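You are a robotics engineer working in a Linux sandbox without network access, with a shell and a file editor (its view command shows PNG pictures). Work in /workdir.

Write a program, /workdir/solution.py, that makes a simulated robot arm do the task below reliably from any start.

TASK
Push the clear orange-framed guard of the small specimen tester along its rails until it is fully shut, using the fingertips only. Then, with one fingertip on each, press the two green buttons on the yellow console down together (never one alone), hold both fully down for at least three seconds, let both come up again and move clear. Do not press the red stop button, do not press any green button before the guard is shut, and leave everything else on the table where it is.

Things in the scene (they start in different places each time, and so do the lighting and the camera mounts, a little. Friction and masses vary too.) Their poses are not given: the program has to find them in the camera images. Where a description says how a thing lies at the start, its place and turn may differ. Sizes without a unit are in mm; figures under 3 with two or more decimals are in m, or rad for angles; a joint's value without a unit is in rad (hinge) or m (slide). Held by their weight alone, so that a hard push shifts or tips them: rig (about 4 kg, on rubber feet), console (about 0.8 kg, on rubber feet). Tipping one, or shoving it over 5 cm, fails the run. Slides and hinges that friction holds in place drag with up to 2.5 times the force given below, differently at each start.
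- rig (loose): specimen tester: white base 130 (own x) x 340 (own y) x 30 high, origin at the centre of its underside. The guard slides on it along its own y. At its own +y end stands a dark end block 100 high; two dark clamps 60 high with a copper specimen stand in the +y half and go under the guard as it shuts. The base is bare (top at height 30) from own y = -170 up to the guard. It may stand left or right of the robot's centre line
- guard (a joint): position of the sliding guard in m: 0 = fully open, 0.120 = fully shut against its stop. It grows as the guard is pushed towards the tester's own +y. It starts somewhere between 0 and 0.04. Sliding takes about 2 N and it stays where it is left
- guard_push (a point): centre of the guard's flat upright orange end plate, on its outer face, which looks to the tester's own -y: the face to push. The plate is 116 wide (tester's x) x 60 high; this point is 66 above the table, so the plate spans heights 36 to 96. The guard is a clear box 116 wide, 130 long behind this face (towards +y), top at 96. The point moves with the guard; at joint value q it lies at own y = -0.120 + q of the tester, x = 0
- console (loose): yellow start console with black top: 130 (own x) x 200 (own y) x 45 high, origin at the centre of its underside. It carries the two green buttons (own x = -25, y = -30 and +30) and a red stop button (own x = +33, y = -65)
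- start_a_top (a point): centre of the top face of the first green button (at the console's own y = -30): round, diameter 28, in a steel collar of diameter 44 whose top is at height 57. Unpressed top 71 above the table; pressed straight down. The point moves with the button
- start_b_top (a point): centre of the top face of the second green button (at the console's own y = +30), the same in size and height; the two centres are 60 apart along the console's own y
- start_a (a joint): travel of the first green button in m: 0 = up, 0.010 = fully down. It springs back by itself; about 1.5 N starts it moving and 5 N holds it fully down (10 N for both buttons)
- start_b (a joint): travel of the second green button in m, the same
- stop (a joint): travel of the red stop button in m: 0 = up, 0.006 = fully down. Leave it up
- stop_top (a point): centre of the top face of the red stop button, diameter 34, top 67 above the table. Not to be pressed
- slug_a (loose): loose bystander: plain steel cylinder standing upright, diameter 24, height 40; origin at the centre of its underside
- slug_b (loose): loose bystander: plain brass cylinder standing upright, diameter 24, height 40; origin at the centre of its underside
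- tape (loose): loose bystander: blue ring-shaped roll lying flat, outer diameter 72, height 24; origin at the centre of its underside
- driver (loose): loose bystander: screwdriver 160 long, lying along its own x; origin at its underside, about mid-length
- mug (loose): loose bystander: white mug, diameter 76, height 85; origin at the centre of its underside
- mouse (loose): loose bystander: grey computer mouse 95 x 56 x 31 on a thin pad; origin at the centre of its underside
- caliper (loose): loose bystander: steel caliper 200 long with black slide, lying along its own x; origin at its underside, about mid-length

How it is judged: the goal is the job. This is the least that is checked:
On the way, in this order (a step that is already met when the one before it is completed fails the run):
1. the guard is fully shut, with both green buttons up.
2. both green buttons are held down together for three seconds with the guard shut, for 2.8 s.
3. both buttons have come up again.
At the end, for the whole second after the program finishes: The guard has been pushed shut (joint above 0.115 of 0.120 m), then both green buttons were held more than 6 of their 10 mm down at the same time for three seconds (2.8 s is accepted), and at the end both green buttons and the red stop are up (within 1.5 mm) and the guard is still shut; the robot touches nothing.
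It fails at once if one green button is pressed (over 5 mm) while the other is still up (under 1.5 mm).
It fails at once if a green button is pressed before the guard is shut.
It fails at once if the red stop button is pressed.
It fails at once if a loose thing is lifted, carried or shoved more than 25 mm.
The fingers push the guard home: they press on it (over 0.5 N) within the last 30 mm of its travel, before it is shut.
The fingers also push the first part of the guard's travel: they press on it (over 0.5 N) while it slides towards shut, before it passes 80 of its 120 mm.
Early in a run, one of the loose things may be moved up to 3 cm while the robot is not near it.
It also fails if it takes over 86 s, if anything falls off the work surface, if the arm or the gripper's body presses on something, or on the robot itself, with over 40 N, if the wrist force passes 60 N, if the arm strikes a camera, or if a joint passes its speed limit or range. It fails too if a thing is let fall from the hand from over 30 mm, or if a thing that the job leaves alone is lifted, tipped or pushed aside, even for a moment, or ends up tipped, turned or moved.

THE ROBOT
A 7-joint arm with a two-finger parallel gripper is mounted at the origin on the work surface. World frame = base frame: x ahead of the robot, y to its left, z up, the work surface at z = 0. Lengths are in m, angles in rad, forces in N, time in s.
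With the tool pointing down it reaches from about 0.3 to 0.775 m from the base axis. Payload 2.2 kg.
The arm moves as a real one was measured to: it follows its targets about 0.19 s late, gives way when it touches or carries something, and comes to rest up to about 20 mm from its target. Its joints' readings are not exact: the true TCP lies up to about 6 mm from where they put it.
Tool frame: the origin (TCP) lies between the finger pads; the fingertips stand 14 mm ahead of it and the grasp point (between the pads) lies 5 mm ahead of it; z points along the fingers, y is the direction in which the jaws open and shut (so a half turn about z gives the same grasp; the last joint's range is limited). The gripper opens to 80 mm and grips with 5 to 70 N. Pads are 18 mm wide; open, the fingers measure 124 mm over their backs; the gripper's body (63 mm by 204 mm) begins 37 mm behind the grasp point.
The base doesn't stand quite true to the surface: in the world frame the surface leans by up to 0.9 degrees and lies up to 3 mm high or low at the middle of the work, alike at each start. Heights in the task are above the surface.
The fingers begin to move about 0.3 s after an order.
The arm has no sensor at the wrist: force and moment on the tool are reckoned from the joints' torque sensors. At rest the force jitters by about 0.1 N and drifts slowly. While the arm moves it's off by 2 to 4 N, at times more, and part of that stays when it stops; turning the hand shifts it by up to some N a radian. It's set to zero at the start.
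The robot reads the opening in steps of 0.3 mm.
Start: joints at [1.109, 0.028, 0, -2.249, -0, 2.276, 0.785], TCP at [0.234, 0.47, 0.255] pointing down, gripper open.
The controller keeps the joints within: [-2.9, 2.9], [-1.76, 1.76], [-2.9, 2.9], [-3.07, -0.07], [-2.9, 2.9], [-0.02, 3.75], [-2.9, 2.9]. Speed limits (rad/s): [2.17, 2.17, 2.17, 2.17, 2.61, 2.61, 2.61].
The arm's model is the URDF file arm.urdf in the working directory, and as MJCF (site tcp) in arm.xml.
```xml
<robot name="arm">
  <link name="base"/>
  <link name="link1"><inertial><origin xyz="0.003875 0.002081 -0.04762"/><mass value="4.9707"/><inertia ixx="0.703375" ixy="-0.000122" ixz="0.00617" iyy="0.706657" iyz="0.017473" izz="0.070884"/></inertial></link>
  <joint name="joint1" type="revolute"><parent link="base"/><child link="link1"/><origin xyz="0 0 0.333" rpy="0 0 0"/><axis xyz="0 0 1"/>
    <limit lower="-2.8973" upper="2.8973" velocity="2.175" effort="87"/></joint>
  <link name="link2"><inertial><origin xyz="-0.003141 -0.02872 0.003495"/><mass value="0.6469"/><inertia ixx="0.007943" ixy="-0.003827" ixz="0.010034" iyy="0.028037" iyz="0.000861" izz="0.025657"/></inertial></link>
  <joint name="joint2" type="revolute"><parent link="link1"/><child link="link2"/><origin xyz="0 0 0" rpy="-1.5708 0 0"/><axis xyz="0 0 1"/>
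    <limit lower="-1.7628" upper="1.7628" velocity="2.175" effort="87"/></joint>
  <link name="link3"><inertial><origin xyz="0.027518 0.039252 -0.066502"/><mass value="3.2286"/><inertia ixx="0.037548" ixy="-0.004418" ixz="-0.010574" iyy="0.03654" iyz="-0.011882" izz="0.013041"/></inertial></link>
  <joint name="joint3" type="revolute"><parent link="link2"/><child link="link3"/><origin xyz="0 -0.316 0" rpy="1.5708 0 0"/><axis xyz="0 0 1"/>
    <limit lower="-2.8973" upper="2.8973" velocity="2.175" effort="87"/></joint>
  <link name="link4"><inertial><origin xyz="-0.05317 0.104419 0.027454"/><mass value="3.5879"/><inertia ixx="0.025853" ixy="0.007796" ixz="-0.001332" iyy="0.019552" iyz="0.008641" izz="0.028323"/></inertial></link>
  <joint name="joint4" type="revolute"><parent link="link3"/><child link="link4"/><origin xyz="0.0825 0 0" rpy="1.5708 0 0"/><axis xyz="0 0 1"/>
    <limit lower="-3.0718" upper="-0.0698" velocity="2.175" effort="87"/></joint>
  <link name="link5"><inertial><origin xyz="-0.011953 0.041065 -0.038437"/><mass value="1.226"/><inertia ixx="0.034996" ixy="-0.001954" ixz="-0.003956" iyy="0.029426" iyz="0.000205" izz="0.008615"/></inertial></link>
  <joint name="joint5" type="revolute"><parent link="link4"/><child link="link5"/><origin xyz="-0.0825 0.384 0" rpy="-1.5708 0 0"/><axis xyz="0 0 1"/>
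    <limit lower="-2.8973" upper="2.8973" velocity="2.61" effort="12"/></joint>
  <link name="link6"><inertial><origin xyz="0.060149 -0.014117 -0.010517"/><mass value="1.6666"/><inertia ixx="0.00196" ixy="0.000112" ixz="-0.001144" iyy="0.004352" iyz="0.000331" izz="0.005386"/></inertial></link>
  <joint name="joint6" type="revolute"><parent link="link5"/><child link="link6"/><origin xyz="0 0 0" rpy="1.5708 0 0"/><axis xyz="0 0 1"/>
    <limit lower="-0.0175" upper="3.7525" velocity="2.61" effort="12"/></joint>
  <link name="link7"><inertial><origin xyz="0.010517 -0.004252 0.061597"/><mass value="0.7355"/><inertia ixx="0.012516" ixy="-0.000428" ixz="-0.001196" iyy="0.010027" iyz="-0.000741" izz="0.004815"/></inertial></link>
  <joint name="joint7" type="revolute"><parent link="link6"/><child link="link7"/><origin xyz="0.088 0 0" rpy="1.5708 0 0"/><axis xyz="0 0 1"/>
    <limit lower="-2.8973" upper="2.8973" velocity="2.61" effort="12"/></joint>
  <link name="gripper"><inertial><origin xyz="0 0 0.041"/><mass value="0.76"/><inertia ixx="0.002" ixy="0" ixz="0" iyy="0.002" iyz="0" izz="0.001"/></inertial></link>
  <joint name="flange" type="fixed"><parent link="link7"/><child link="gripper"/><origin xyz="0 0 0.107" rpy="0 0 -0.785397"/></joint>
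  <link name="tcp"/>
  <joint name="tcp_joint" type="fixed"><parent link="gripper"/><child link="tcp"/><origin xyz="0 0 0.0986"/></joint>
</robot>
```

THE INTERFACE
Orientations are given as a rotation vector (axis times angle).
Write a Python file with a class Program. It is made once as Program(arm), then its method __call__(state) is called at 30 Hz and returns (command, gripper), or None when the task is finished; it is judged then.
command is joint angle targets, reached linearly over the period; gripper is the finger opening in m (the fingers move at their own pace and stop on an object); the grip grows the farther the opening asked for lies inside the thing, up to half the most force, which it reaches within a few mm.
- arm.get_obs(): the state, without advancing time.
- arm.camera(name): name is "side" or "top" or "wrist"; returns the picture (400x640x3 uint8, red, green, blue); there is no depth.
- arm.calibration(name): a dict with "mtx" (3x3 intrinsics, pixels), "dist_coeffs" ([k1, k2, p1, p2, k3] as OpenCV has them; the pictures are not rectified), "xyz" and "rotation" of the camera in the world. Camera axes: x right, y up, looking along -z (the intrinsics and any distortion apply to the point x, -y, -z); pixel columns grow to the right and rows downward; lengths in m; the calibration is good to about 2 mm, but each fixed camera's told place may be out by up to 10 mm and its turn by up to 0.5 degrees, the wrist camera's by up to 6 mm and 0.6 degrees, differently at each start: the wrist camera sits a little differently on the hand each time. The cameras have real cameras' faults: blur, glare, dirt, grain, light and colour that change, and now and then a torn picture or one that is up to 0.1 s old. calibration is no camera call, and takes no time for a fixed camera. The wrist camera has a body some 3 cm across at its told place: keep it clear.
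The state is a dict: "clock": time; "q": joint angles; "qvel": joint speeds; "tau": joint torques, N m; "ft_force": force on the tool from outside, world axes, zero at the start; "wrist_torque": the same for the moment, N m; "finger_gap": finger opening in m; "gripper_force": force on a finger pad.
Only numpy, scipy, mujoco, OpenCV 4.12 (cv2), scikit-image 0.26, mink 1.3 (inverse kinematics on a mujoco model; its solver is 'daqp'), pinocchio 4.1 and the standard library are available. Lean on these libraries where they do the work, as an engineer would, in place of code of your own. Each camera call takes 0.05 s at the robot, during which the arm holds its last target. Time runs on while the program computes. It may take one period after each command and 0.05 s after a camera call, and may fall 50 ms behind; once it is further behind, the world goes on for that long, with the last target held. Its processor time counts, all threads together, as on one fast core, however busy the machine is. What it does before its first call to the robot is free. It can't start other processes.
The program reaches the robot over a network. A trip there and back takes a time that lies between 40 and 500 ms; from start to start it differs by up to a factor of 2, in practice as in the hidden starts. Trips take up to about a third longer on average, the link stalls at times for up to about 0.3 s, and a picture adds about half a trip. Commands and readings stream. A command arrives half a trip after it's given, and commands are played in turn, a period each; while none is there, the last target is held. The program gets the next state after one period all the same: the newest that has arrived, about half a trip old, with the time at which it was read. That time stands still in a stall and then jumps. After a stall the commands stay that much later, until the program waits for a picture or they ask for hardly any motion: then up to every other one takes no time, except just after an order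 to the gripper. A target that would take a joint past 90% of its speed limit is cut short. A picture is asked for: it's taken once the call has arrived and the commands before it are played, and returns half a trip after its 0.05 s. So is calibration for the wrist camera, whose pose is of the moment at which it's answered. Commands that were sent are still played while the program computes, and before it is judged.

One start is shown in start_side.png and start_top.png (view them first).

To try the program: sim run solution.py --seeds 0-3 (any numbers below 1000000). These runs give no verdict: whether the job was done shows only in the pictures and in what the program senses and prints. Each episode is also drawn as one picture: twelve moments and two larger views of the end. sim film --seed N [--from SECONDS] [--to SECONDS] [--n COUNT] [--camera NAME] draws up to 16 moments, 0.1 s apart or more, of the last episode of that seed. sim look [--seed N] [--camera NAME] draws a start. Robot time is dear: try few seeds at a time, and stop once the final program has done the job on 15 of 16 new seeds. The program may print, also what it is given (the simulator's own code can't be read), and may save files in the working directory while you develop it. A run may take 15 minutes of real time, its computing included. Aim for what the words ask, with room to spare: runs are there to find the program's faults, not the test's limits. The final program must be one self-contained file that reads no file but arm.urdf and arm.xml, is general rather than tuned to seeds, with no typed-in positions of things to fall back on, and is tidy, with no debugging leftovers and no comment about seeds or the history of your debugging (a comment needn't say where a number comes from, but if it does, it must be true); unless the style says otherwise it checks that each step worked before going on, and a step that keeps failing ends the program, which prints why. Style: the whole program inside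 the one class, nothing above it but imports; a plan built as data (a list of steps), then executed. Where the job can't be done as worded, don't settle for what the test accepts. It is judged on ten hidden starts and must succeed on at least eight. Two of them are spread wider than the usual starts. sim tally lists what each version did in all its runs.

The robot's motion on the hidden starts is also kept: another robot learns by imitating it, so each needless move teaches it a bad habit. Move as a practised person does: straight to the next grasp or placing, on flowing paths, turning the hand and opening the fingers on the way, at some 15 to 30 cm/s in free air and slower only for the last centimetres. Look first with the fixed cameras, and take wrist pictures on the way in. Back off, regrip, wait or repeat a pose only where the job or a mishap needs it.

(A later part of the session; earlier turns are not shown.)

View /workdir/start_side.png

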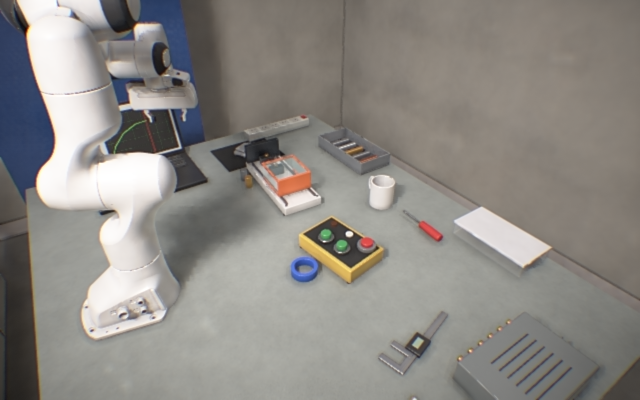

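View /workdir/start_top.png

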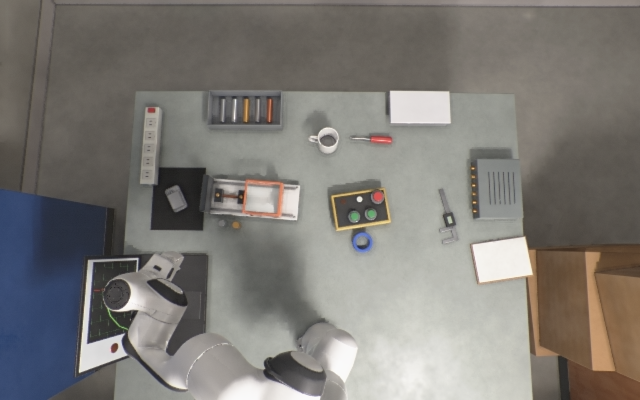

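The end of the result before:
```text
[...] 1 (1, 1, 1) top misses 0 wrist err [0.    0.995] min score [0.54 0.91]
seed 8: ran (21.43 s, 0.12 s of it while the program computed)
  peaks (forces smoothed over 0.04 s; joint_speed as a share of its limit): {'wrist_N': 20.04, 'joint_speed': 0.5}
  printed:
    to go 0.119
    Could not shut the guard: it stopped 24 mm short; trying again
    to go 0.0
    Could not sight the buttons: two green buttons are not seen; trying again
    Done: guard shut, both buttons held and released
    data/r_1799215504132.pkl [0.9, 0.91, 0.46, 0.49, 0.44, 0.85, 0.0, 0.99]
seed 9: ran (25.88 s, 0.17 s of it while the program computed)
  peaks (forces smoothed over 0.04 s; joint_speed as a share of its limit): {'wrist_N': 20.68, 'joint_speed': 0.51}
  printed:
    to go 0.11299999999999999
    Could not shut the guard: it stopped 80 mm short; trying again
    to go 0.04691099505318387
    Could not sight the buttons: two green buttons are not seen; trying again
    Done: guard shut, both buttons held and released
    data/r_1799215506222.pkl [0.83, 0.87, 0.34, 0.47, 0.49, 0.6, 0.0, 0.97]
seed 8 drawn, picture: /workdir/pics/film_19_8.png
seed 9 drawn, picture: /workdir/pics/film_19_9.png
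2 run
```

```bash
cd /workdir; sed -n 1,420p solution.py; awk 'length>120' solution.py
```

```text
from collections import deque

import cv2
import mink
import mujoco
import numpy as np
from scipy.interpolate import BPoly
from scipy.ndimage import uniform_filter1d
from scipy.spatial.transform import Rotation


class Program:
    """Shut the tester's guard, then hold down both green buttons.

    All places are in the base frame, turned a little so that the work surface is level.
    A hand pose is (x, y, z, yaw, tilt, lean) of the point between the fingertips. Yaw is the
    heading of the tool's x axis, tilt swings the fingertips that way, lean rolls the hand about it.
    A thing's place is (x, y, yaw) of its own frame: for the guard that of its push face's centre,
    for the console that of the point between the green buttons.
    """

    PERIOD = 1 / 30
    TRIES = 3

    # Rise of the work surface per metre along the base's x and y, measured by touch.
    SURFACE_SLOPE = (0.005, -0.0143)

    # The things (m).
    GUARD_TOP = 0.096
    GUARD_WIDTH = 0.118
    GUARD_LENGTH = 0.130
    BUTTON_TOP = 0.071
    BUTTON_DOWN = 0.061
    BUTTON_COLLAR = 0.057
    BUTTON_RADIUS = 0.014
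    BUTTON_SPACING = 0.060

    # The clamps: the knob's place along the tester, and the stretch about it that is matched
    # (m), which begins on the specimen's side.
    NEAR_CLAMP = (0.034, 0.044, -0.014)
    FAR_CLAMP = (0.117, -0.044, 0.036)

    # Their colours: lowest and highest hue (degrees), and the saturation that counts in full.
    ORANGE = (2.0, 68.0, 0.45)   # overexposure turns it yellow
    GREEN = (85.0, 190.0, 0.15)

    # The hand (m, rad).
    TIP_AHEAD = 0.014
    TIP_FRONT = 0.007
    PUSH_HEIGHT = 0.076
    PUSH_TILT = 0.25
    PRESS_GAP = 0.047

    # The arm's springs and dry friction, as estimated from its response (N m, rad, N, m).
    JOINT_STIFFNESS = np.array([40.0, 30.0, 50.0, 25.0, 35.0, 25.0, 10.0])
    TOOL_STIFFNESS = np.array([400.0, 400.0, 400.0, 15.0, 15.0, 15.0])
    JOINT_FRICTION = np.array([0.4, 0.7, 0.5, 1.0, 0.65, 0.85, 0.38])

    # Motion (m/s, m/s^2, rad/s) and pressing (N, s).
    TRAVEL_SPEED = 0.28
    NEAR_SPEED = 0.16
    PUSH_SPEED = 0.10
    PRESS_SPEED = 0.035
    CREEP_SPEED = 0.016
    ACCELERATION = 0.6
    JOINT_SPEED = 1.3
    PUSH_LIMIT = 13.0
    PRESS_FORCE = 17.5
    DOWN_FORCE = 13.5
    HOLD_TIME = 3.2

    class StepFailed(Exception):
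        """A step's check did not pass; the message says why."""

    def __init__(self, arm):
        self.arm = arm
        self.model = mujoco.MjModel.from_xml_path("arm.xml")
        slope_x, slope_y = self.SURFACE_SLOPE
        self.levelling = Rotation.from_rotvec([-slope_y, slope_x, 0.0])
        shoulder = self.model.body("link1")
        shoulder.pos = self.levelling.apply(shoulder.pos.copy())
        shoulder.quat = np.roll(self.levelling.as_quat(), 1)
        self.sensed = mink.Configuration(self.model)
        self.solver = mink.Configuration(self.model)
        self.tool_task = mink.FrameTask("tcp", "site", position_cost=1.0, orientation_cost=1.0)
        self.elbow_task = mink.PostureTask(self.model, cost=0.02 * np.eye(7)[2])

        self.state = None
        self.reference = None          # joint angles at which the arm should be
        self.trim = np.zeros(7)        # standing error of the joints
        self.slack = np.zeros(7)       # what is left of a push that is being let off
        self.heading = np.zeros(7)     # way in which each joint last moved, -1 to 1
        self.load = np.zeros(3)        # force that the fingertips are to exert
        self.gap = 0.08
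        self.way_out = []              # legs that free the fingers from what they touch

        self.mount = None              # wrist camera's calibration in the tool frame
        self.guard = None
        self.guard_to_go = None
        self.buttons = None
        self.idle_force = None
        self.failures = {}

        # Each step: its name, its action, and the step to resume from if its check fails.
        self.plan = [
            ("survey the table", self.survey, "survey the table"),
            ("sight the guard", self.sight_guard, "sight the guard"),
            ("shut the guard", self.shut_guard, "sight the guard"),
            ("sight the buttons", self.sight_buttons, "sight the buttons"),
            ("press the buttons", self.press_buttons, "sight the buttons"),
            ("hold the buttons", self.hold_buttons, "sight the buttons"),
            ("move clear", self.move_clear, "move clear"),
        ]
        self.commands = self.execute()

    def __call__(self, state):
        self.state = state
        return next(self.commands, None)

    def execute(self):
        """Run the plan, yielding one (joint targets, gap) per period."""
        names = [name for name, _, _ in self.plan]
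        self.reference = np.array(self.state["q"])
        index = 0
        while index < len(self.plan):
            name, action, resume = self.plan[index]
            try:
                yield from action()
                index += 1
            except self.StepFailed as reason:
                self.failures[name] = self.failures.get(name, 0) + 1
                if self.failures[name] == self.TRIES:
                    print(f"Giving up, cannot {name}: {reason}")
                    yield from self.travel([])
                    return
                print(f"Could not {name}: {reason}; trying again")
                index = names.index(resume)
        print("Done: guard shut, both buttons held and released")

    # ---------------------------------------------------------------- steps

    def survey(self):
        """Find the guard and the buttons from above, to within a couple of centimetres."""
        if self.mount is None:
            wrist = self.camera_model("wrist")
            origin, axes = self.tool_frame(self.state["q"])
            self.mount = dict(wrist, xyz=axes.T @ (wrist["xyz"] - origin), axes=axes.T @ wrist["axes"])
        camera = self.camera_model("top")
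        picture = self.balanced(self.arm.camera("top"))
        self.buttons = self.find_console(picture, camera)
        self.blot_console(picture, camera, self.buttons)
        self.guard, self.guard_to_go = self.find_tester(picture, camera)
        yield self.drive(self.reference)

    def sight_guard(self):
        """Come in over the guard, fingers shut, and place it exactly with the wrist camera.

        After a doubtful push the near clamp, now under the guard, shows how much is left.
        """
        pushed = "shut the guard" in self.failures
        along, height = (0.03, 0.24) if pushed else (-0.005, 0.21)
        height += 0.04 * self.failures.get("sight the guard", 0)
        yield from self.travel_to(self.push_pose(along, height), gap=0.0)
        picture, camera = yield from self.look()
        expected, self.guard = self.guard, self.place_guard(picture, camera, self.guard)
        if pushed:
            to_go, likeness = self.measure_opening(picture, camera, self.guard, -0.006, 0.090, self.NEAR_CLAMP)
            if likeness < 0.6:
                slid = (self.guard - expected)[:2] @ self.own_axes(self.guard)[:2, 1]
                to_go = max(self.guard_to_go - slid, 0.004)
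            self.guard_to_go = to_go

    def shut_guard(self):
        """Swing down behind the end plate and push until the guard stands against its stop.

        The tester slides under little more than PUSH_LIMIT, so the stop is met at a creep and
        known by the fingers standing still while the force rises above the guard's drag.
        """
        if self.guard_to_go < 0.003:
            return
        touch = -self.TIP_FRONT
        shut = touch + self.guard_to_go
        forward = self.own_axes(self.guard)[:, 1]
        pose = self.push_pose
        legs = [
            ([pose(-0.05, 0.16), pose(-0.055), pose(touch - 0.014)], self.NEAR_SPEED),
            ([pose(max(shut - 0.004, touch - 0.010))], self.PUSH_SPEED),
            ([pose(shut + 0.05)], self.CREEP_SPEED),
        ]
        idle_force = self.state["ft_force"]
        recent, drags = deque(), []
        stopped = False
        for command in self.travel(legs):
            yield command
            tips = self.tips()
            along = (tips[:2] - self.guard[:2]) @ forward[:2]
            force = (idle_force - self.state["ft_force"]) @ forward
            advance = self.recent_change(recent, along)
            if tips[2] > self.GUARD_TOP:
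                continue
            if advance > 0.0015 and along > touch + 0.015:
                drags.append(force)
            stalled = advance < 0.0005 and drags and force > np.median(drags[-20:]) + 2.5
            stopped = stalled or force > self.PUSH_LIMIT
            if stopped or along > shut + 0.018:
                break

        self.slack = self.reference - self.state["q"]
        self.reference = np.array(self.state["q"])
        self.way_out = [([pose(along - 0.025), pose(along - 0.025, 0.125)], self.NEAR_SPEED)]
        moved = max(along - touch, 0.0)
        self.guard[:2] += moved * forward[:2]
        self.guard_to_go -= moved
        if not stopped:
            raise self.StepFailed("the fingers met no stop")
        if self.guard_to_go > 0.010:
            raise self.StepFailed(f"it stopped {1000 * self.guard_to_go:.0f} mm short")

    def sight_buttons(self):
        """Come in over the buttons, fingers spread to match, and place them exactly."""
        height = 0.165 + 0.05 * self.failures.get("sight the buttons", 0)
        yield from self.travel_to(self.press_pose(height), gap=self.PRESS_GAP)
        picture, camera = yield from self.look()
        self.buttons = self.place_buttons(picture, camera, self.buttons)
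        if abs(self.state["finger_gap"] - self.PRESS_GAP) > 0.004:
            raise self.StepFailed("the fingers are not spread to match them")

    def press_buttons(self):
        """Come down level on both buttons and lean on them until they are at the bottom."""
        pose = self.press_pose
        legs = [
            ([pose(0.135), pose(0.115), pose(self.BUTTON_TOP + 0.016)], self.NEAR_SPEED),
            ([pose(self.BUTTON_DOWN)], self.PRESS_SPEED),
        ]
        self.idle_force = self.state["ft_force"]
        yield from self.travel(legs, stop=False)
        self.way_out = [([pose(self.BUTTON_TOP + 0.012)], self.PUSH_SPEED), ([pose(0.12)], self.NEAR_SPEED)]
        for share in np.linspace(0.0, 0.9, 16)[1:]:
            self.load[2] = -share * self.PRESS_FORCE
            yield self.drive(self.reference)

        recent = deque()
        for _ in range(round(3.0 / self.PERIOD)):
            resting = abs(self.recent_change(recent, self.tips()[2])) < 0.0005
            if resting and self.press_force() > self.DOWN_FORCE:
                break
            yield self.keep_pressing(adjust=resting)
        else:
            raise self.StepFailed("the fingers met no resistance")
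        offset = self.tips() - pose(self.BUTTON_DOWN)[:3]
        if np.abs(offset).max() > 0.008:
            raise self.StepFailed(f"the fingers rest {np.round(1000 * offset)} mm from their place")

    def hold_buttons(self):
        """Keep both buttons down for the required time."""
        start = self.state["clock"]
        while self.state["clock"] - start < self.HOLD_TIME:
            yield self.keep_pressing()
            if self.press_force() < self.DOWN_FORCE - 3.0:
                raise self.StepFailed("the pressure was lost")

    def move_clear(self):
        """Let the buttons up together and lift the hand off the console."""
        yield from self.travel([([self.press_pose(0.17)], self.NEAR_SPEED)])
        for _ in range(round(1.5 / self.PERIOD)):
            if self.tips()[2] > 0.13 and self.press_force() < 7.0:
                return
            yield self.drive(self.reference)
        raise self.StepFailed("the fingers are still near the buttons")

    def push_pose(self, along, height=PUSH_HEIGHT):
        """Pose `along` the rails from the guard's face, fingertips leading.

        Near the edge of the reach the hand leans towards the base and tilts less, which brings
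        the wrist in.
        """
        axes = self.own_axes(self.guard)
        x, y = self.guard[:2] + along * axes[:2, 1]
        reach = np.linalg.norm(self.guard[:2])
        lean = np.interp(reach, [0.66, 0.73], [0.0, 0.2])
        tilt = np.interp(reach, [0.70, 0.76], [self.PUSH_TILT, 0.08])
        outward = np.sign(self.guard[:2] @ axes[:2, 0])
        return np.array([x, y, height, self.guard[2] + np.pi / 2, tilt, -outward * lean])

    def press_pose(self, height):
        """Upright pose with one fingertip over each green button."""
        x, y, yaw = self.buttons
        return np.array([x, y, height, yaw, 0.0, 0.0])

    def press_force(self):
        return (self.state["ft_force"] - self.idle_force)[2]

    def keep_pressing(self, adjust=True):
        """One period of leaning on the buttons, easing the load towards the wanted force."""
        if adjust:
            shortfall = self.PRESS_FORCE - self.press_force()
            self.load[2] = np.clip(self.load[2] - 0.8 * self.PERIOD * shortfall, -28.0, 0.0)
        return self.drive(self.reference)

    def recent_change(self, recent, value, span=0.2):
        """Note `value` in `recent`; return its change over the last `span` s (nan until then)."""
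        now = self.state["clock"]
        recent.append((now, value))
        while len(recent) > 1 and now - recent[1][0] >= span:
            recent.popleft()
        return value - recent[0][1] if now - recent[0][0] >= span else np.nan

    # ---------------------------------------------------------------- motion

    def tool_frame(self, q):
        """Origin and axes of the tool at joint angles q."""
        self.sensed.update(q)
        frame = self.sensed.get_transform_frame_to_world("tcp", "site")
        return frame.translation(), frame.rotation().as_matrix()

    def hand_pose(self, q):
        origin, axes = self.tool_frame(q)
        yaw, pitch, lean = Rotation.from_matrix(axes @ np.diag([1.0, -1.0, -1.0])).as_euler("ZYX")
        yaw = (yaw + 0.75 * np.pi) % (2 * np.pi) - 0.75 * np.pi
        return np.array([*(origin + self.TIP_AHEAD * axes[:, 2]), yaw, -pitch, lean])

    def tips(self):
        return self.hand_pose(self.state["q"])[:3]

    def joint_path(self, poses):
        """Joint angles along closely spaced hand poses, starting from the reference."""
        self.solver.update(self.reference)
        self.elbow_task.set_target(self.reference)
        turns = Rotation.from_euler("ZYX", poses[:, 3:] * [1, -1, 1] + [0, 0, np.pi]).as_matrix()
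        path = []
        for pose, axes in zip(poses, turns):
            origin = pose[:3] - self.TIP_AHEAD * axes[:, 2]
            self.tool_task.set_target(mink.SE3.from_rotation_and_translation(mink.SO3.from_matrix(axes), origin))
            for _ in range(2):
                step = mink.solve_ik(self.solver, [self.tool_task, self.elbow_task], 1.0, "daqp", damping=1e-5)
                self.solver.integrate_inplace(step, 1.0)
            if np.linalg.norm(self.tool_task.compute_error(self.solver)) > 0.01:
                raise self.StepFailed(f"{np.round(pose[:3], 2)} is out of reach")
            path.append(self.solver.q)
        return np.array(path)

    def travel(self, legs, gap=None, stop=True):
        """Take any pending way out, then follow `legs`, in one flowing motion.

        A leg is (control poses of a Bezier curve from the previous leg's end, speed limit).
        The fingers are set to `gap` once the way out is behind them.
        """
        poses, limits, starts = [self.hand_pose(self.reference)], [], []
        for controls, speed in self.way_out + legs:
            starts.append(len(limits))
            controls = np.array([poses[-1], *controls])
            extent = np.linalg.norm(np.diff(controls[:, :3], axis=0), axis=1).sum()
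            count = int(np.clip(extent / 0.006, 6, 36))
            poses.extend(BPoly(controls[:, None], [0, 1])(np.linspace(0, 1, count + 1)[1:]))
            limits.extend([speed] * count)
        if not limits:
            return
        poses = np.array(poses)
        joints = np.vstack([self.reference, self.joint_path(poses[1:])])
        self.way_out = []

        lengths = np.linalg.norm(np.diff(poses[:, :3], axis=0), axis=1) + 1e-6
        turns = np.abs(np.diff(joints, axis=0)).max(axis=1) + 1e-9
        limits = np.minimum(limits, self.JOINT_SPEED * lengths / turns)
        speeds = np.concatenate([[0.0], np.minimum(limits[:-1], limits[1:]), [0.0 if stop else limits[-1]]])
        distance = np.concatenate([[0.0], np.cumsum(lengths)])
        apart = np.abs(distance[:, None] - distance)
        speeds = np.sqrt((speeds ** 2 + 2 * self.ACCELERATION * apart).min(axis=1))
        times = np.concatenate([[0.0], np.cumsum(2 * lengths / (speeds[:-1] + speeds[1:]))])

        ticks = np.arange(-1, times[-1] / self.PERIOD + 3) * self.PERIOD
        samples = np.column_stack([np.interp(ticks, times, angles) for angles in joints.T])
        for tick, q in zip(ticks, uniform_filter1d(samples, 5, axis=0, mode="nearest")):
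            if gap is not None and tick >= times[starts[-len(legs)]]:
                self.gap = gap
            self.load *= 0.8
            yield self.drive(q)

    def travel_to(self, goal, gap):
        """Cross the table to `goal`, above everything that stands on it and round the base."""
        start = self.way_out[-1][0][-1] if self.way_out else self.hand_pose(self.reference)
        if self.way_out:
            rise = np.array([0.0, 0.0, 1.0, 0.0, 0.0, 0.0])
            controls = [start + 0.07 * rise, goal + 0.02 * rise, goal]
        else:
            middle = (start + goal) / 2
            radius = np.linalg.norm(middle[:2])
            wanted = min(0.42, np.linalg.norm(goal[:2]))
            middle[:2] *= max(2 * wanted / radius - 1, 1.0)
            controls = [middle, goal]
        yield from self.travel([(controls, self.TRAVEL_SPEED)], gap=gap)

    def drive(self, q):
        """The command that holds the arm at q against its friction while it exerts the load."""
        self.heading = np.clip(self.heading + (q - self.reference) / 0.002, -1.0, 1.0)
        self.reference = q
        self.tool_frame(q)
        jacobian = np.zeros((6, 7))
        mujoco.mj_jacSite(self.model, self.sensed.data, jacobian[:3], jacobian[3:], self.model.site("tcp").id)
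        stiffness = np.diag(self.JOINT_STIFFNESS) + jacobian.T @ np.diag(self.TOOL_STIFFNESS) @ jacobian
        torque = self.JOINT_FRICTION * self.heading + jacobian[:3].T @ self.load
        self.slack *= 0.7
        return q + self.trim + self.slack + np.linalg.solve(stiffness, torque), self.gap

    def look(self):
        """Take a wrist picture as the arm comes to rest, and take up its standing error."""
        for _ in range(5):
            yield self.drive(self.reference)
        for _ in range(self.TRIES):
            picture = self.arm.camera("wrist")
            self.state = self.arm.get_obs()
            if np.abs(self.state["qvel"]).max() < 0.08:
                break
        q = np.array(self.state["q"])
        self.trim += self.reference - q
        self.reference = q
        origin, axes = self.tool_frame(q)
        camera = dict(self.mount, xyz=origin + axes @ self.mount["xyz"], axes=axes @ self.mount["axes"])
        return self.balanced(picture), camera
```

```bash
cd /workdir; sed -i 's/# Their colours: lowest/# Colours: lowest/; s/The tester slides under little more than PUSH_LIMIT, so the stop is met at a creep and/The tester can slide under little more than PUSH_LIMIT, so the stop is met at a creep and/' solution.py
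python ana.py data/r_1799215504132.pkl data/r_1799215506222.pkl | grep buttons; sim run solution.py --seeds 1000-1007
```

```text
 buttons [0.559, -0.195, 0.105] moved [ 18.6 -14.1] hold pos [-3.0  4.3 60.4] ang [-0.2 -0.2  0.2] max roll 0.2 F [-5.8  2.8 18.5] Fz range 18.1 18.8 zrange 0.0 down 3.8 s
 buttons [0.474, 0.143, 0.393] moved [ 12.2 -28.6] hold pos [-4.4  1.8 60.3] ang [ 0.1 -0.1  0.1] max roll 0.1 F [-5.4  2.2 20.0] Fz range 20.0 21.6 zrange 0.1 down 3.9 s
seed 1000: ran (20.08 s)
  peaks (forces smoothed over 0.04 s; joint_speed as a share of its limit): {'wrist_N': 20.4, 'joint_speed': 0.5}
  printed:
    Done: guard shut, both buttons held and released
seed 1001: ran (19.11 s)
  peaks (forces smoothed over 0.04 s; joint_speed as a share of its limit): {'wrist_N': 19.43, 'joint_speed': 0.51}
  printed:
    Done: guard shut, both buttons held and released
seed 1002: ran (20.95 s, 0.05 s of it while the program computed)
  peaks (forces smoothed over 0.04 s; joint_speed as a share of its limit): {'wrist_N': 20.85, 'joint_speed': 0.51}
  printed:
    Done: guard shut, both buttons held and released
seed 1003: ran (17.49 s, 0.05 s of it while the program computed)
  peaks (forces smoothed over 0.04 s; joint_speed as a share of its limit): {'wrist_N': 19.9, 'joint_speed': 0.47}
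  printed:
    Done: guard shut, both buttons held and released
seed 1004: ran (18.21 s, 0.05 s of it while the program computed)
  peaks (forces smoothed over 0.04 s; joint_speed as a share of its limit): {'wrist_N': 19.55, 'joint_speed': 0.45}
  printed:
    Done: guard shut, both buttons held and released
seed 1005: ran (17.92 s, 0.05 s of it while the program computed)
  peaks (forces smoothed over 0.04 s; joint_speed as a share of its limit): {'wrist_N': 20.69, 'joint_speed': 0.5}
  printed:
    Done: guard shut, both buttons held and released
seed 1006: ran (21.11 s, 0.05 s of it while the program computed)
  peaks (forces smoothed over 0.04 s; joint_speed as a share of its limit): {'wrist_N': 20.62, 'joint_speed': 0.51}
  printed:
    Done: guard shut, both buttons held and released
seed 1007: ran (19.61 s, 0.05 s of it while the program computed)
  peaks (forces smoothed over 0.04 s; joint_speed as a share of its limit): {'wrist_N': 20.23, 'joint_speed': 0.5}
  printed:
    Done: guard shut, both buttons held and released
seed 1000 drawn, picture: /workdir/pics/film_27_1000.png
seed 1001 drawn, picture: /workdir/pics/film_27_1001.png
seed 1002 drawn, picture: /workdir/pics/film_27_1002.png
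seed 1003 drawn, picture: /workdir/pics/film_27_1003.png
seed 1004 drawn, picture: /workdir/pics/film_27_1004.png
seed 1005 drawn, picture: /workdir/pics/film_27_1005.png
seed 1006 drawn, picture: /workdir/pics/film_27_1006.png
seed 1007 drawn, picture: /workdir/pics/film_27_1007.png
8 run
```

```bash
cd /workdir; sim film --seed 1000 --from 13 --to 20 --n 12 --camera wrist; ls -t pics | head -3
```

View /workdir/pics/film_27_1000.png

```text
picture: /workdir/pics/part_0_1000.png
part_0_1000.png
film_27_1007.png
film_27_1006.png
```

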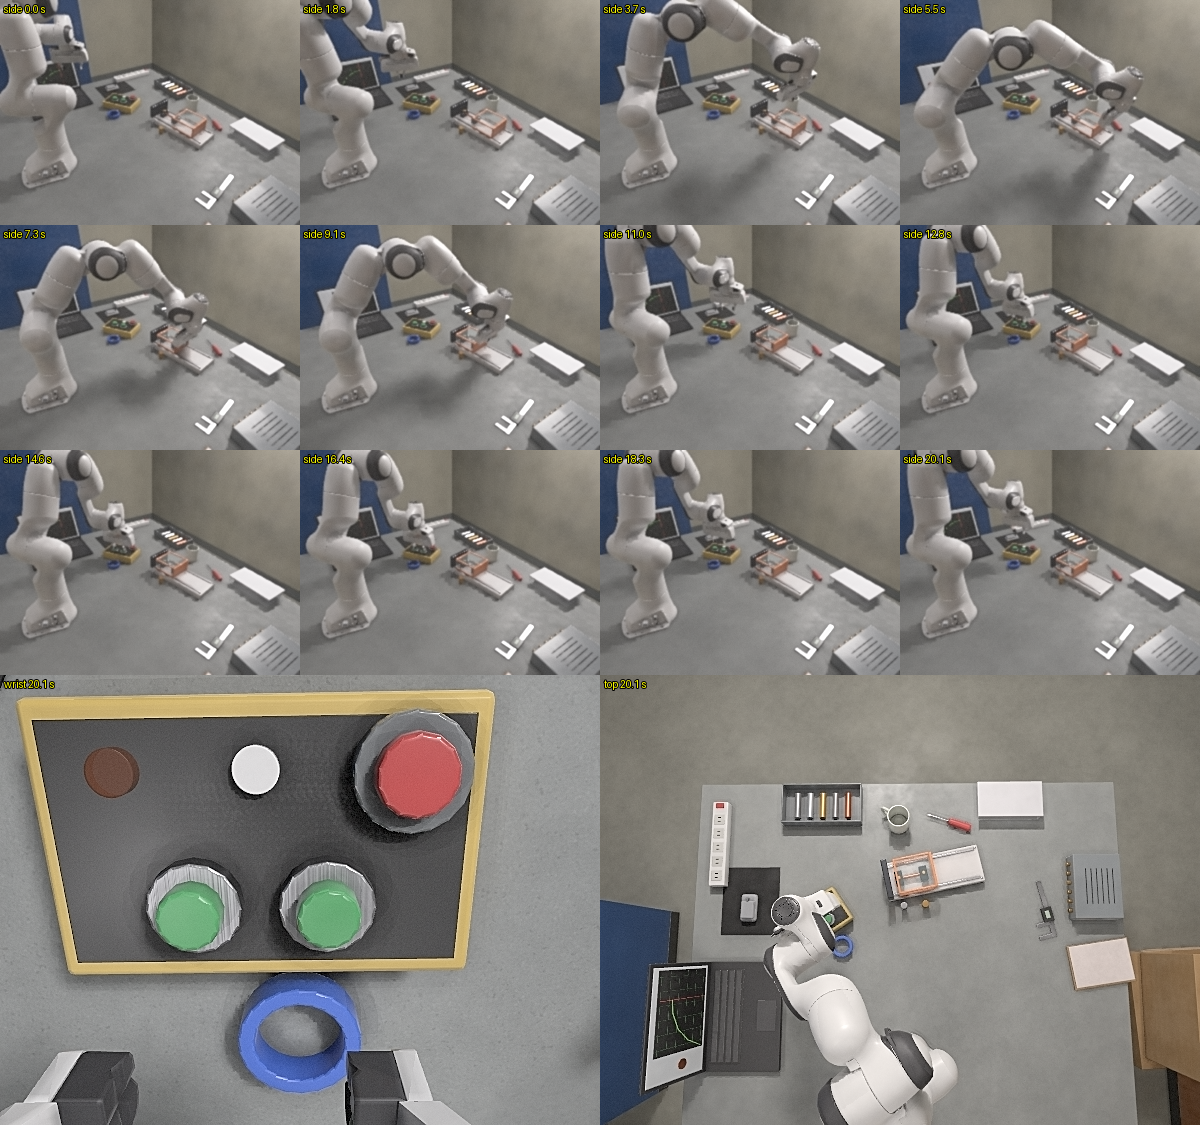

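```bash
cd /workdir; sim run solution.py --seeds 1008-1015 | grep -v drawn; python -c "
import cv2;print(cv2.imread('pics/part_0_1000.png').shape)"; sim film --seed 1000 --from 16 --to 16.1 --n 1 --camera wrist;  python -c "
import cv2,glob;print([(f,cv2.imread(f).shape) for f in glob.glob('pics/part*')])"
```

View /workdir/pics/part_0_1000.png

```text
seed 1008: ran (21.06 s, 0.05 s of it while the program computed)
  peaks (forces smoothed over 0.04 s; joint_speed as a share of its limit): {'wrist_N': 21.01, 'joint_speed': 0.5}
  printed:
    Done: guard shut, both buttons held and released
seed 1009: ran (17.79 s)
  peaks (forces smoothed over 0.04 s; joint_speed as a share of its limit): {'wrist_N': 20.39, 'joint_speed': 0.4}
  printed:
    Done: guard shut, both buttons held and released
seed 1010: ran (20.75 s, 0.05 s of it while the program computed)
  peaks (forces smoothed over 0.04 s; joint_speed as a share of its limit): {'wrist_N': 20.25, 'joint_speed': 0.51}
  printed:
    Done: guard shut, both buttons held and released
seed 1011: ran (20.54 s, 0.05 s of it while the program computed)
  peaks (forces smoothed over 0.04 s; joint_speed as a share of its limit): {'wrist_N': 20.26, 'joint_speed': 0.5}
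  printed:
    Done: guard shut, both buttons held and released
seed 1012: ran (17.91 s, 0.05 s of it while the program computed)
  peaks (forces smoothed over 0.04 s; joint_speed as a share of its limit): {'wrist_N': 21.57, 'joint_speed': 0.5}
  printed:
    Done: guard shut, both buttons held and released
seed 1013: ran (17.96 s, 0.05 s of it while the program computed)
  peaks (forces smoothed over 0.04 s; joint_speed as a share of its limit): {'wrist_N': 19.24, 'joint_speed': 0.5}
  printed:
    Done: guard shut, both buttons held and released
seed 1014: ran (21.28 s, 0.05 s of it while the program computed)
  peaks (forces smoothed over 0.04 s; joint_speed as a share of its limit): {'wrist_N': 20.19, 'joint_speed': 0.5}
  printed:
    Done: guard shut, both buttons held and released
seed 1015: ran (21.01 s, 0.05 s of it while the program computed)
  peaks (forces smoothed over 0.04 s; joint_speed as a share of its limit): {'wrist_N': 21.72, 'joint_speed': 0.5}
  printed:
    Done: guard shut, both buttons held and released
8 run
(675, 1200, 3)
picture: /workdir/pics/part_1_1000.png
[('pics/part_1_1000.png', (450, 1200, 3)), ('pics/part_0_1000.png', (675, 1200, 3))]
```

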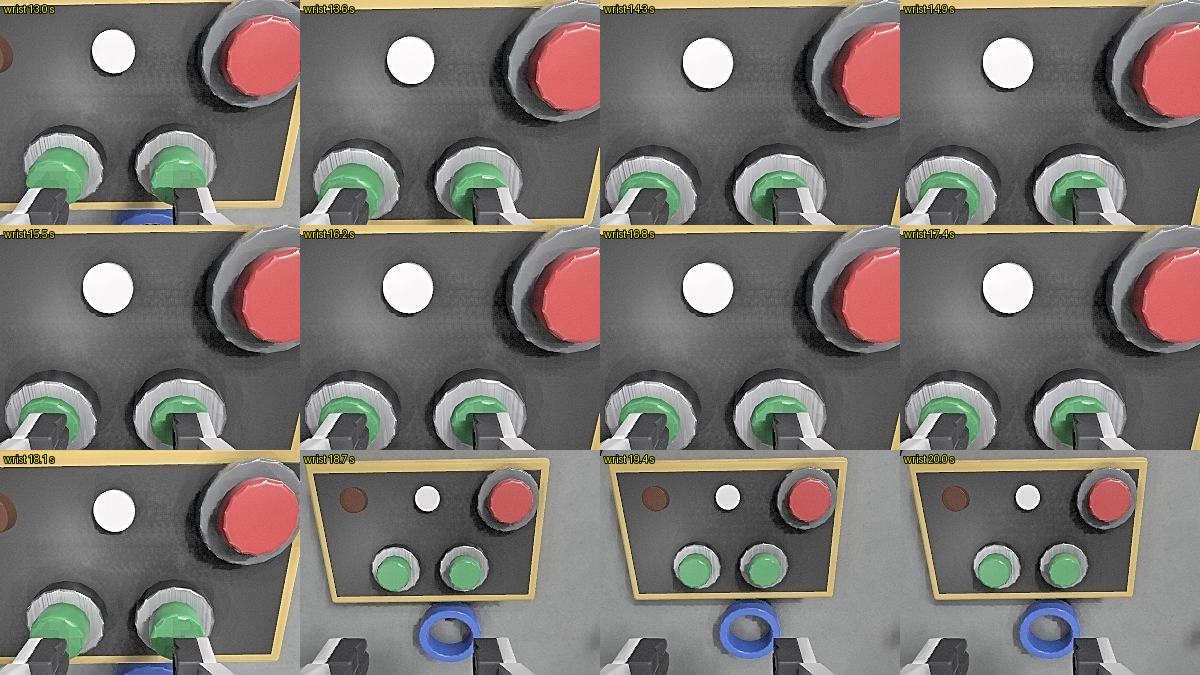

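```bash
cd /workdir; cat > sheet.py <<'E'
import subprocess,cv2,numpy as np
T=[20.08,19.11,20.95,17.49,18.21,17.92,21.11,19.61,21.06,17.79,20.75,20.54,17.91,17.96,21.28,21.01]
def film(s,a,b,n,c):
    o=subprocess.run(f'sim film --seed {s} --from {a:.1f} --to {b:.1f} --n {n} --camera {c}',shell=True,capture_output=True,text=True).stdout
    return cv2.imread(o.split()[-1])
rows=[]
for k,t in enumerate(T):
    s=1000+k;w=film(s,t-5.65,t-2.65,2,'wrist');tp=film(s,0,t-.1,2,'top')
    w=cv2.resize(w,(600,225),interpolation=cv2.INTER_AREA)
    a,b=[cv2.resize(tp[100:300,o+120:o+490],(416,225),interpolation=cv2.INTER_CUBIC) for o in(0,600)]
    rows.append(np.hstack([w,a,b,np.clip(cv2.absdiff(a,b)*3.,0,255).astype('u1')]))
cv2.imwrite('m.png',np.vstack(rows[:8]));cv2.imwrite('m2.png',np.vstack(rows[8:]))
E
python sheet.py; sim tally
```

View /workdir/m.png

View /workdir/m2.png

```text
version 1, probe0.py: 4 runs, on seeds 0-3; peak wrist force 0 N, highest fall 0 mm, largest shift of a thing to be left alone 0 mm
version 2, base.py: 3 runs, on seeds 0-2; peak wrist force 24 N, highest fall 0 mm, largest shift of a thing to be left alone 0 mm
version 3, dev.py: 1 runs, on seeds 1; peak wrist force 21 N, highest fall 0 mm, largest shift of a thing to be left alone 0 mm
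version 4, dev.py: 6 runs, on seeds 3-8; peak wrist force 23 N, highest fall 0 mm, largest shift of a thing to be left alone 0 mm
version 5, probe2.py: 1 runs, on seeds 2; peak wrist force 0 N, highest fall 0 mm, largest shift of a thing to be left alone 0 mm
version 6, dev.py: 2 runs, on seeds 5,9; peak wrist force 18 N, highest fall 0 mm, largest shift of a thing to be left alone 0 mm
version 7, dev.py: 2 runs, on seeds 8-9; peak wrist force 21 N, highest fall 0 mm, largest shift of a thing to be left alone 0 mm
version 8, solution.py as it stands: 16 runs, on seeds 1000-1015; peak wrist force 22 N, highest fall 0 mm, largest shift of a thing to be left alone 0 mm
```

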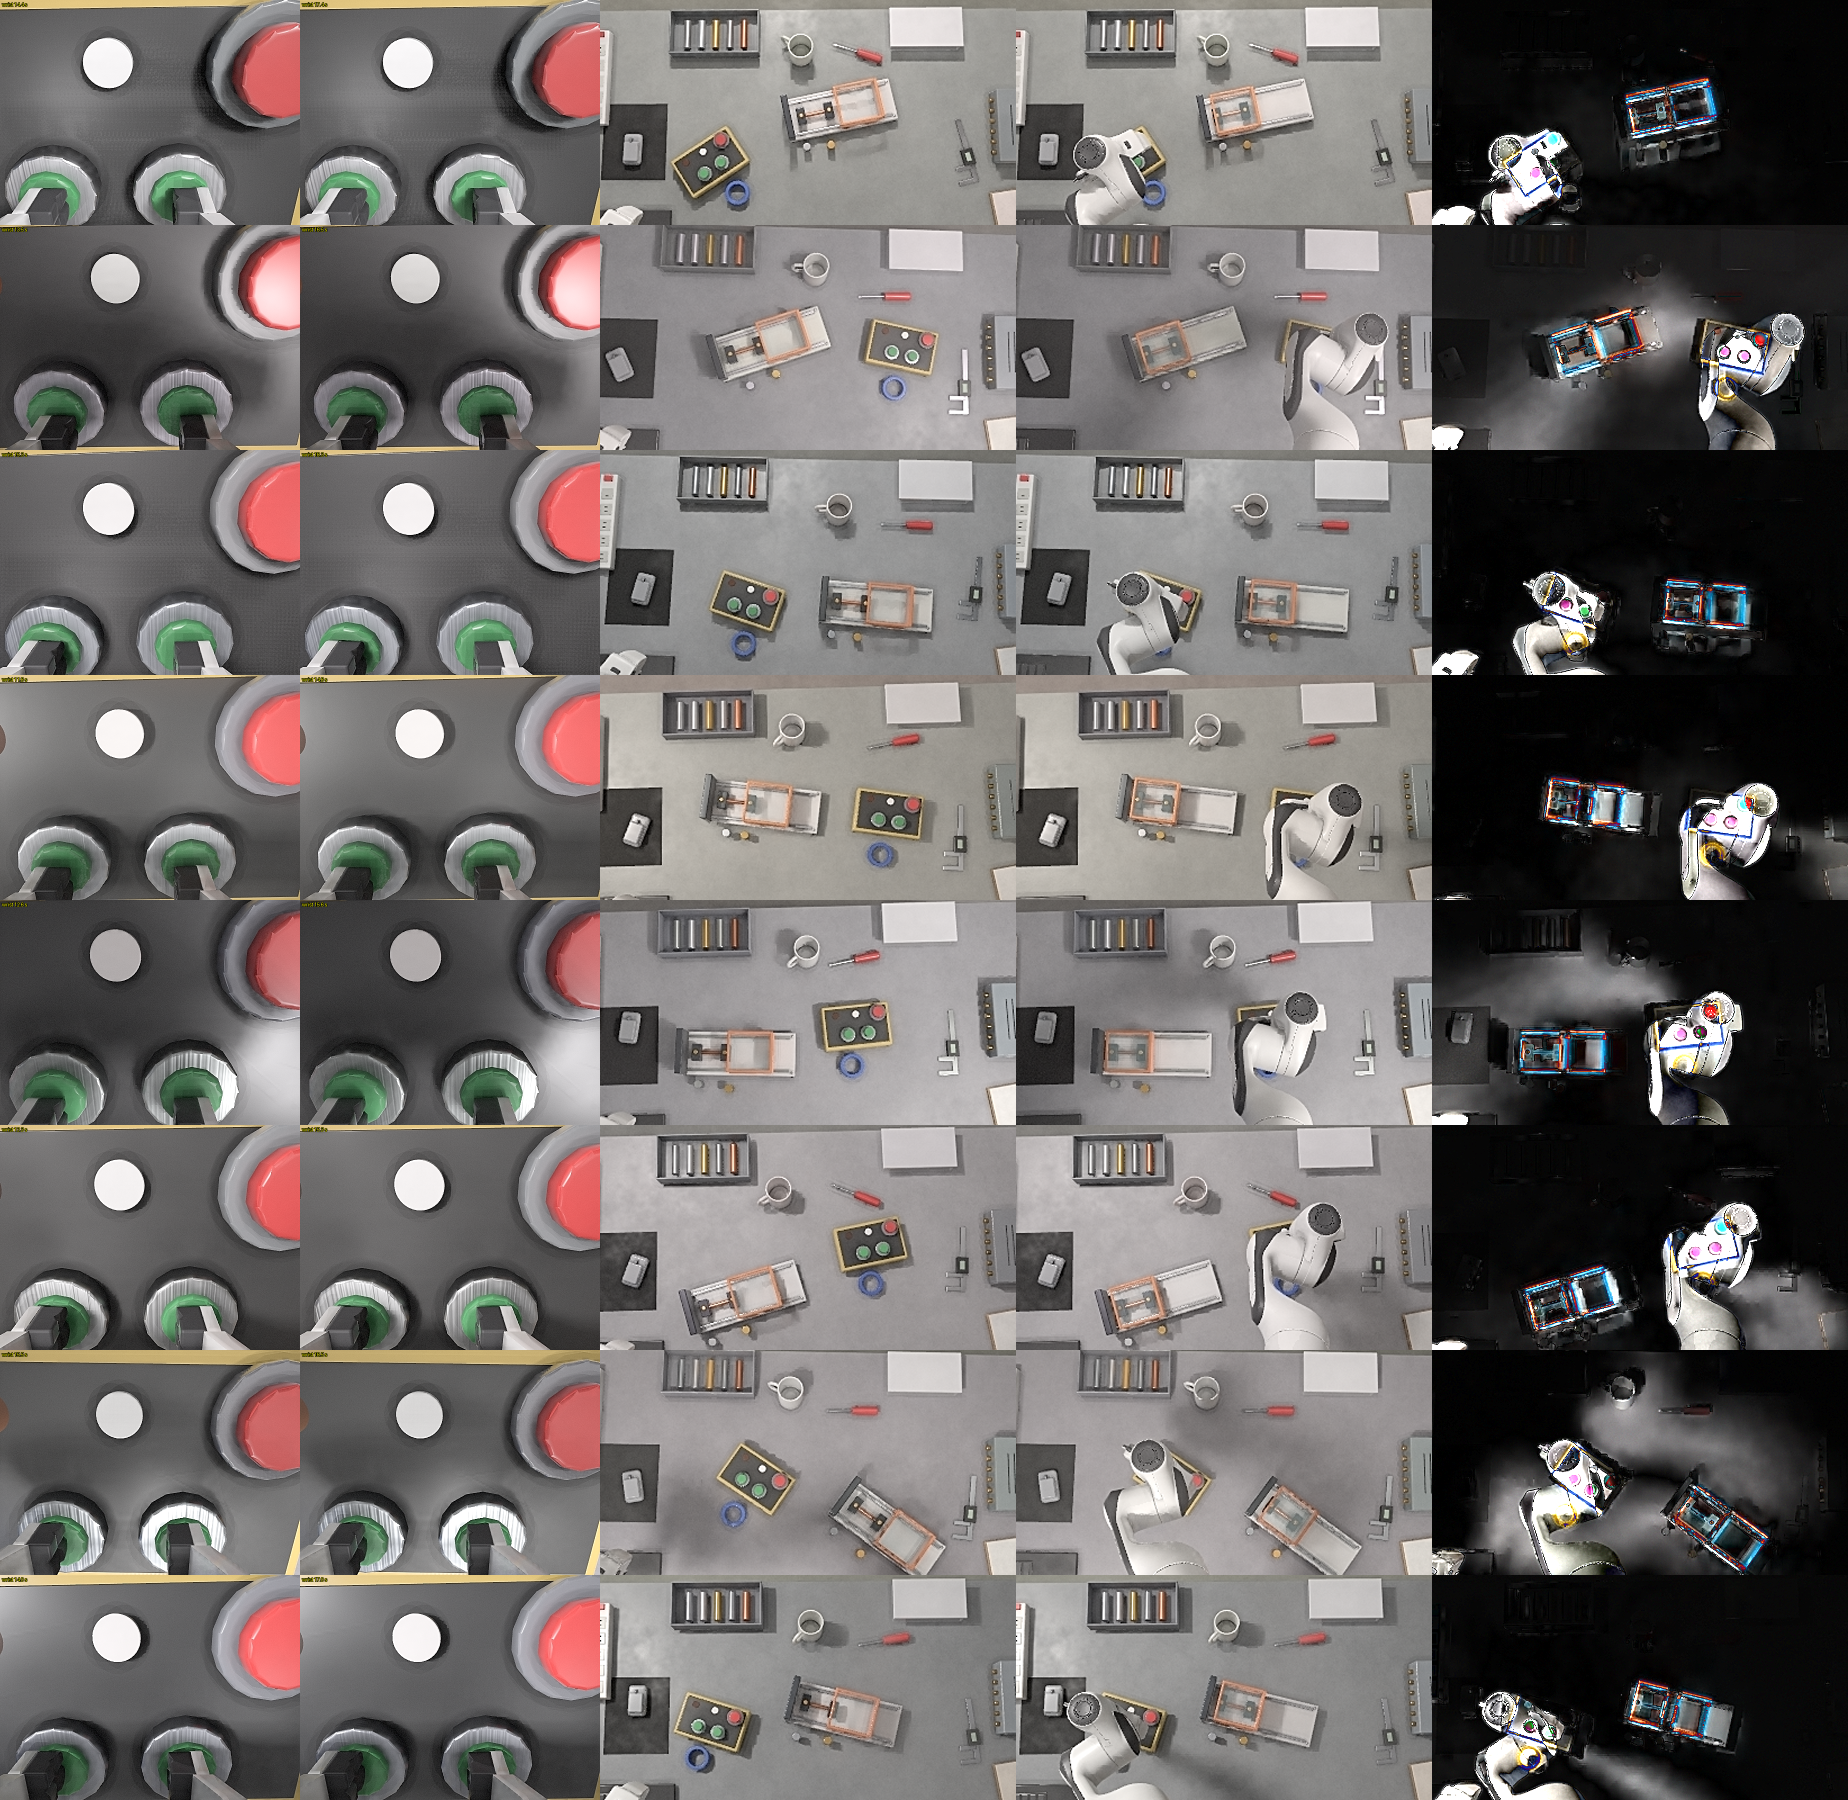

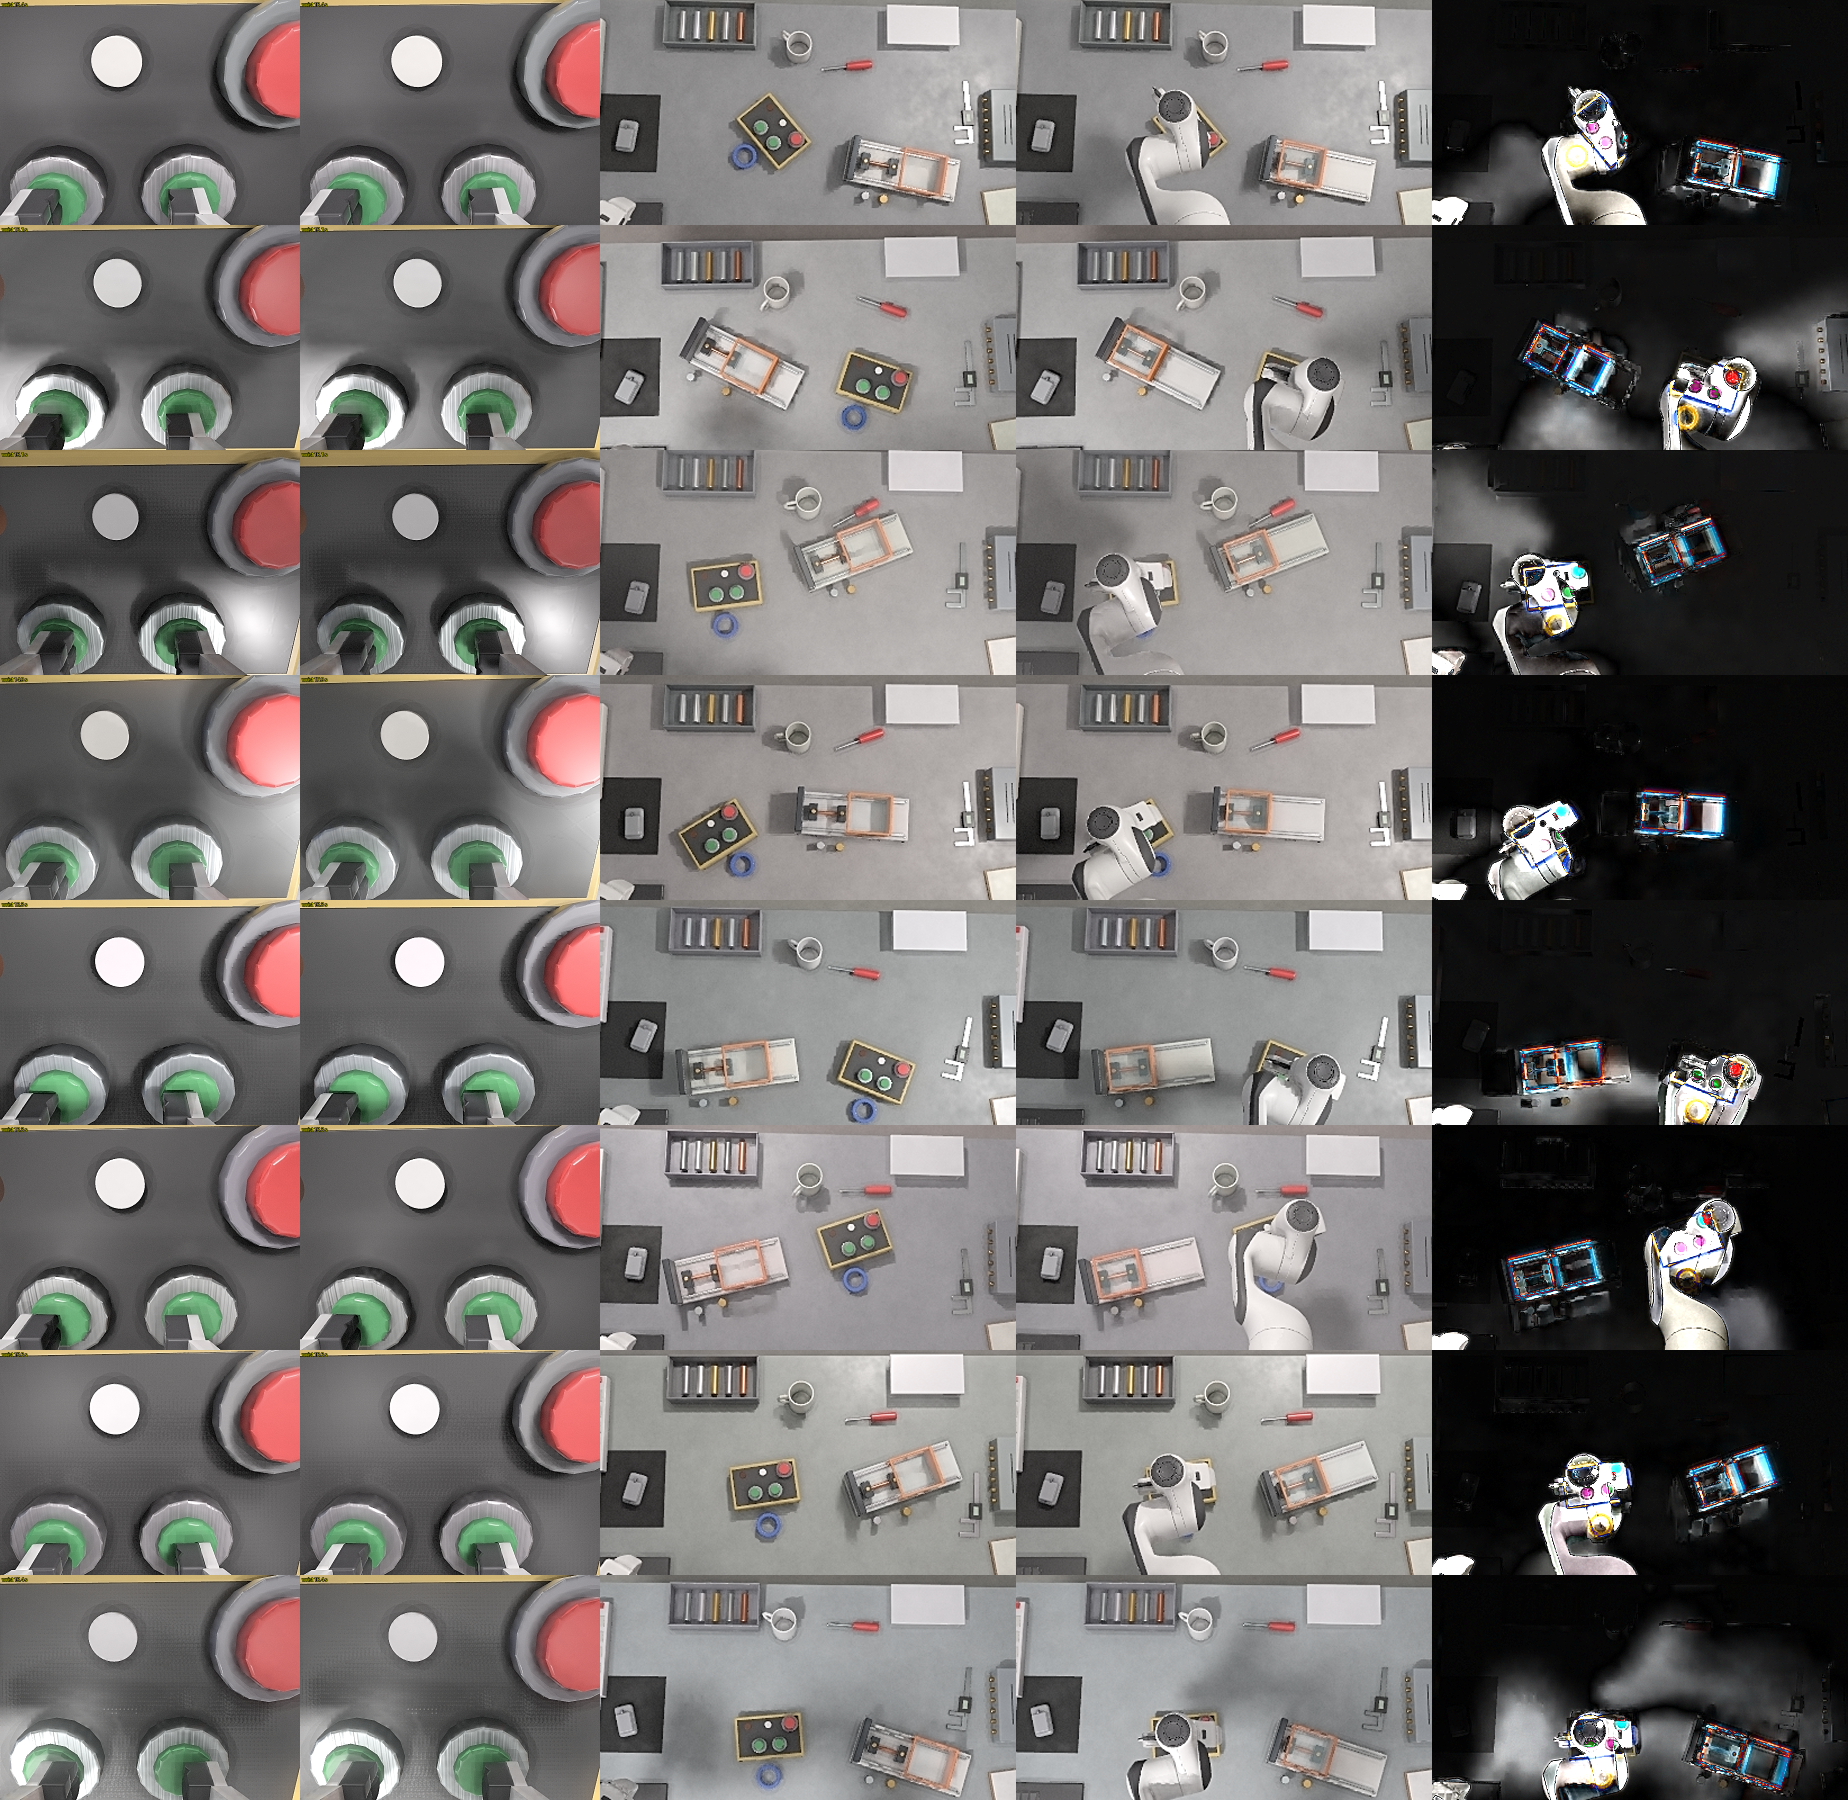

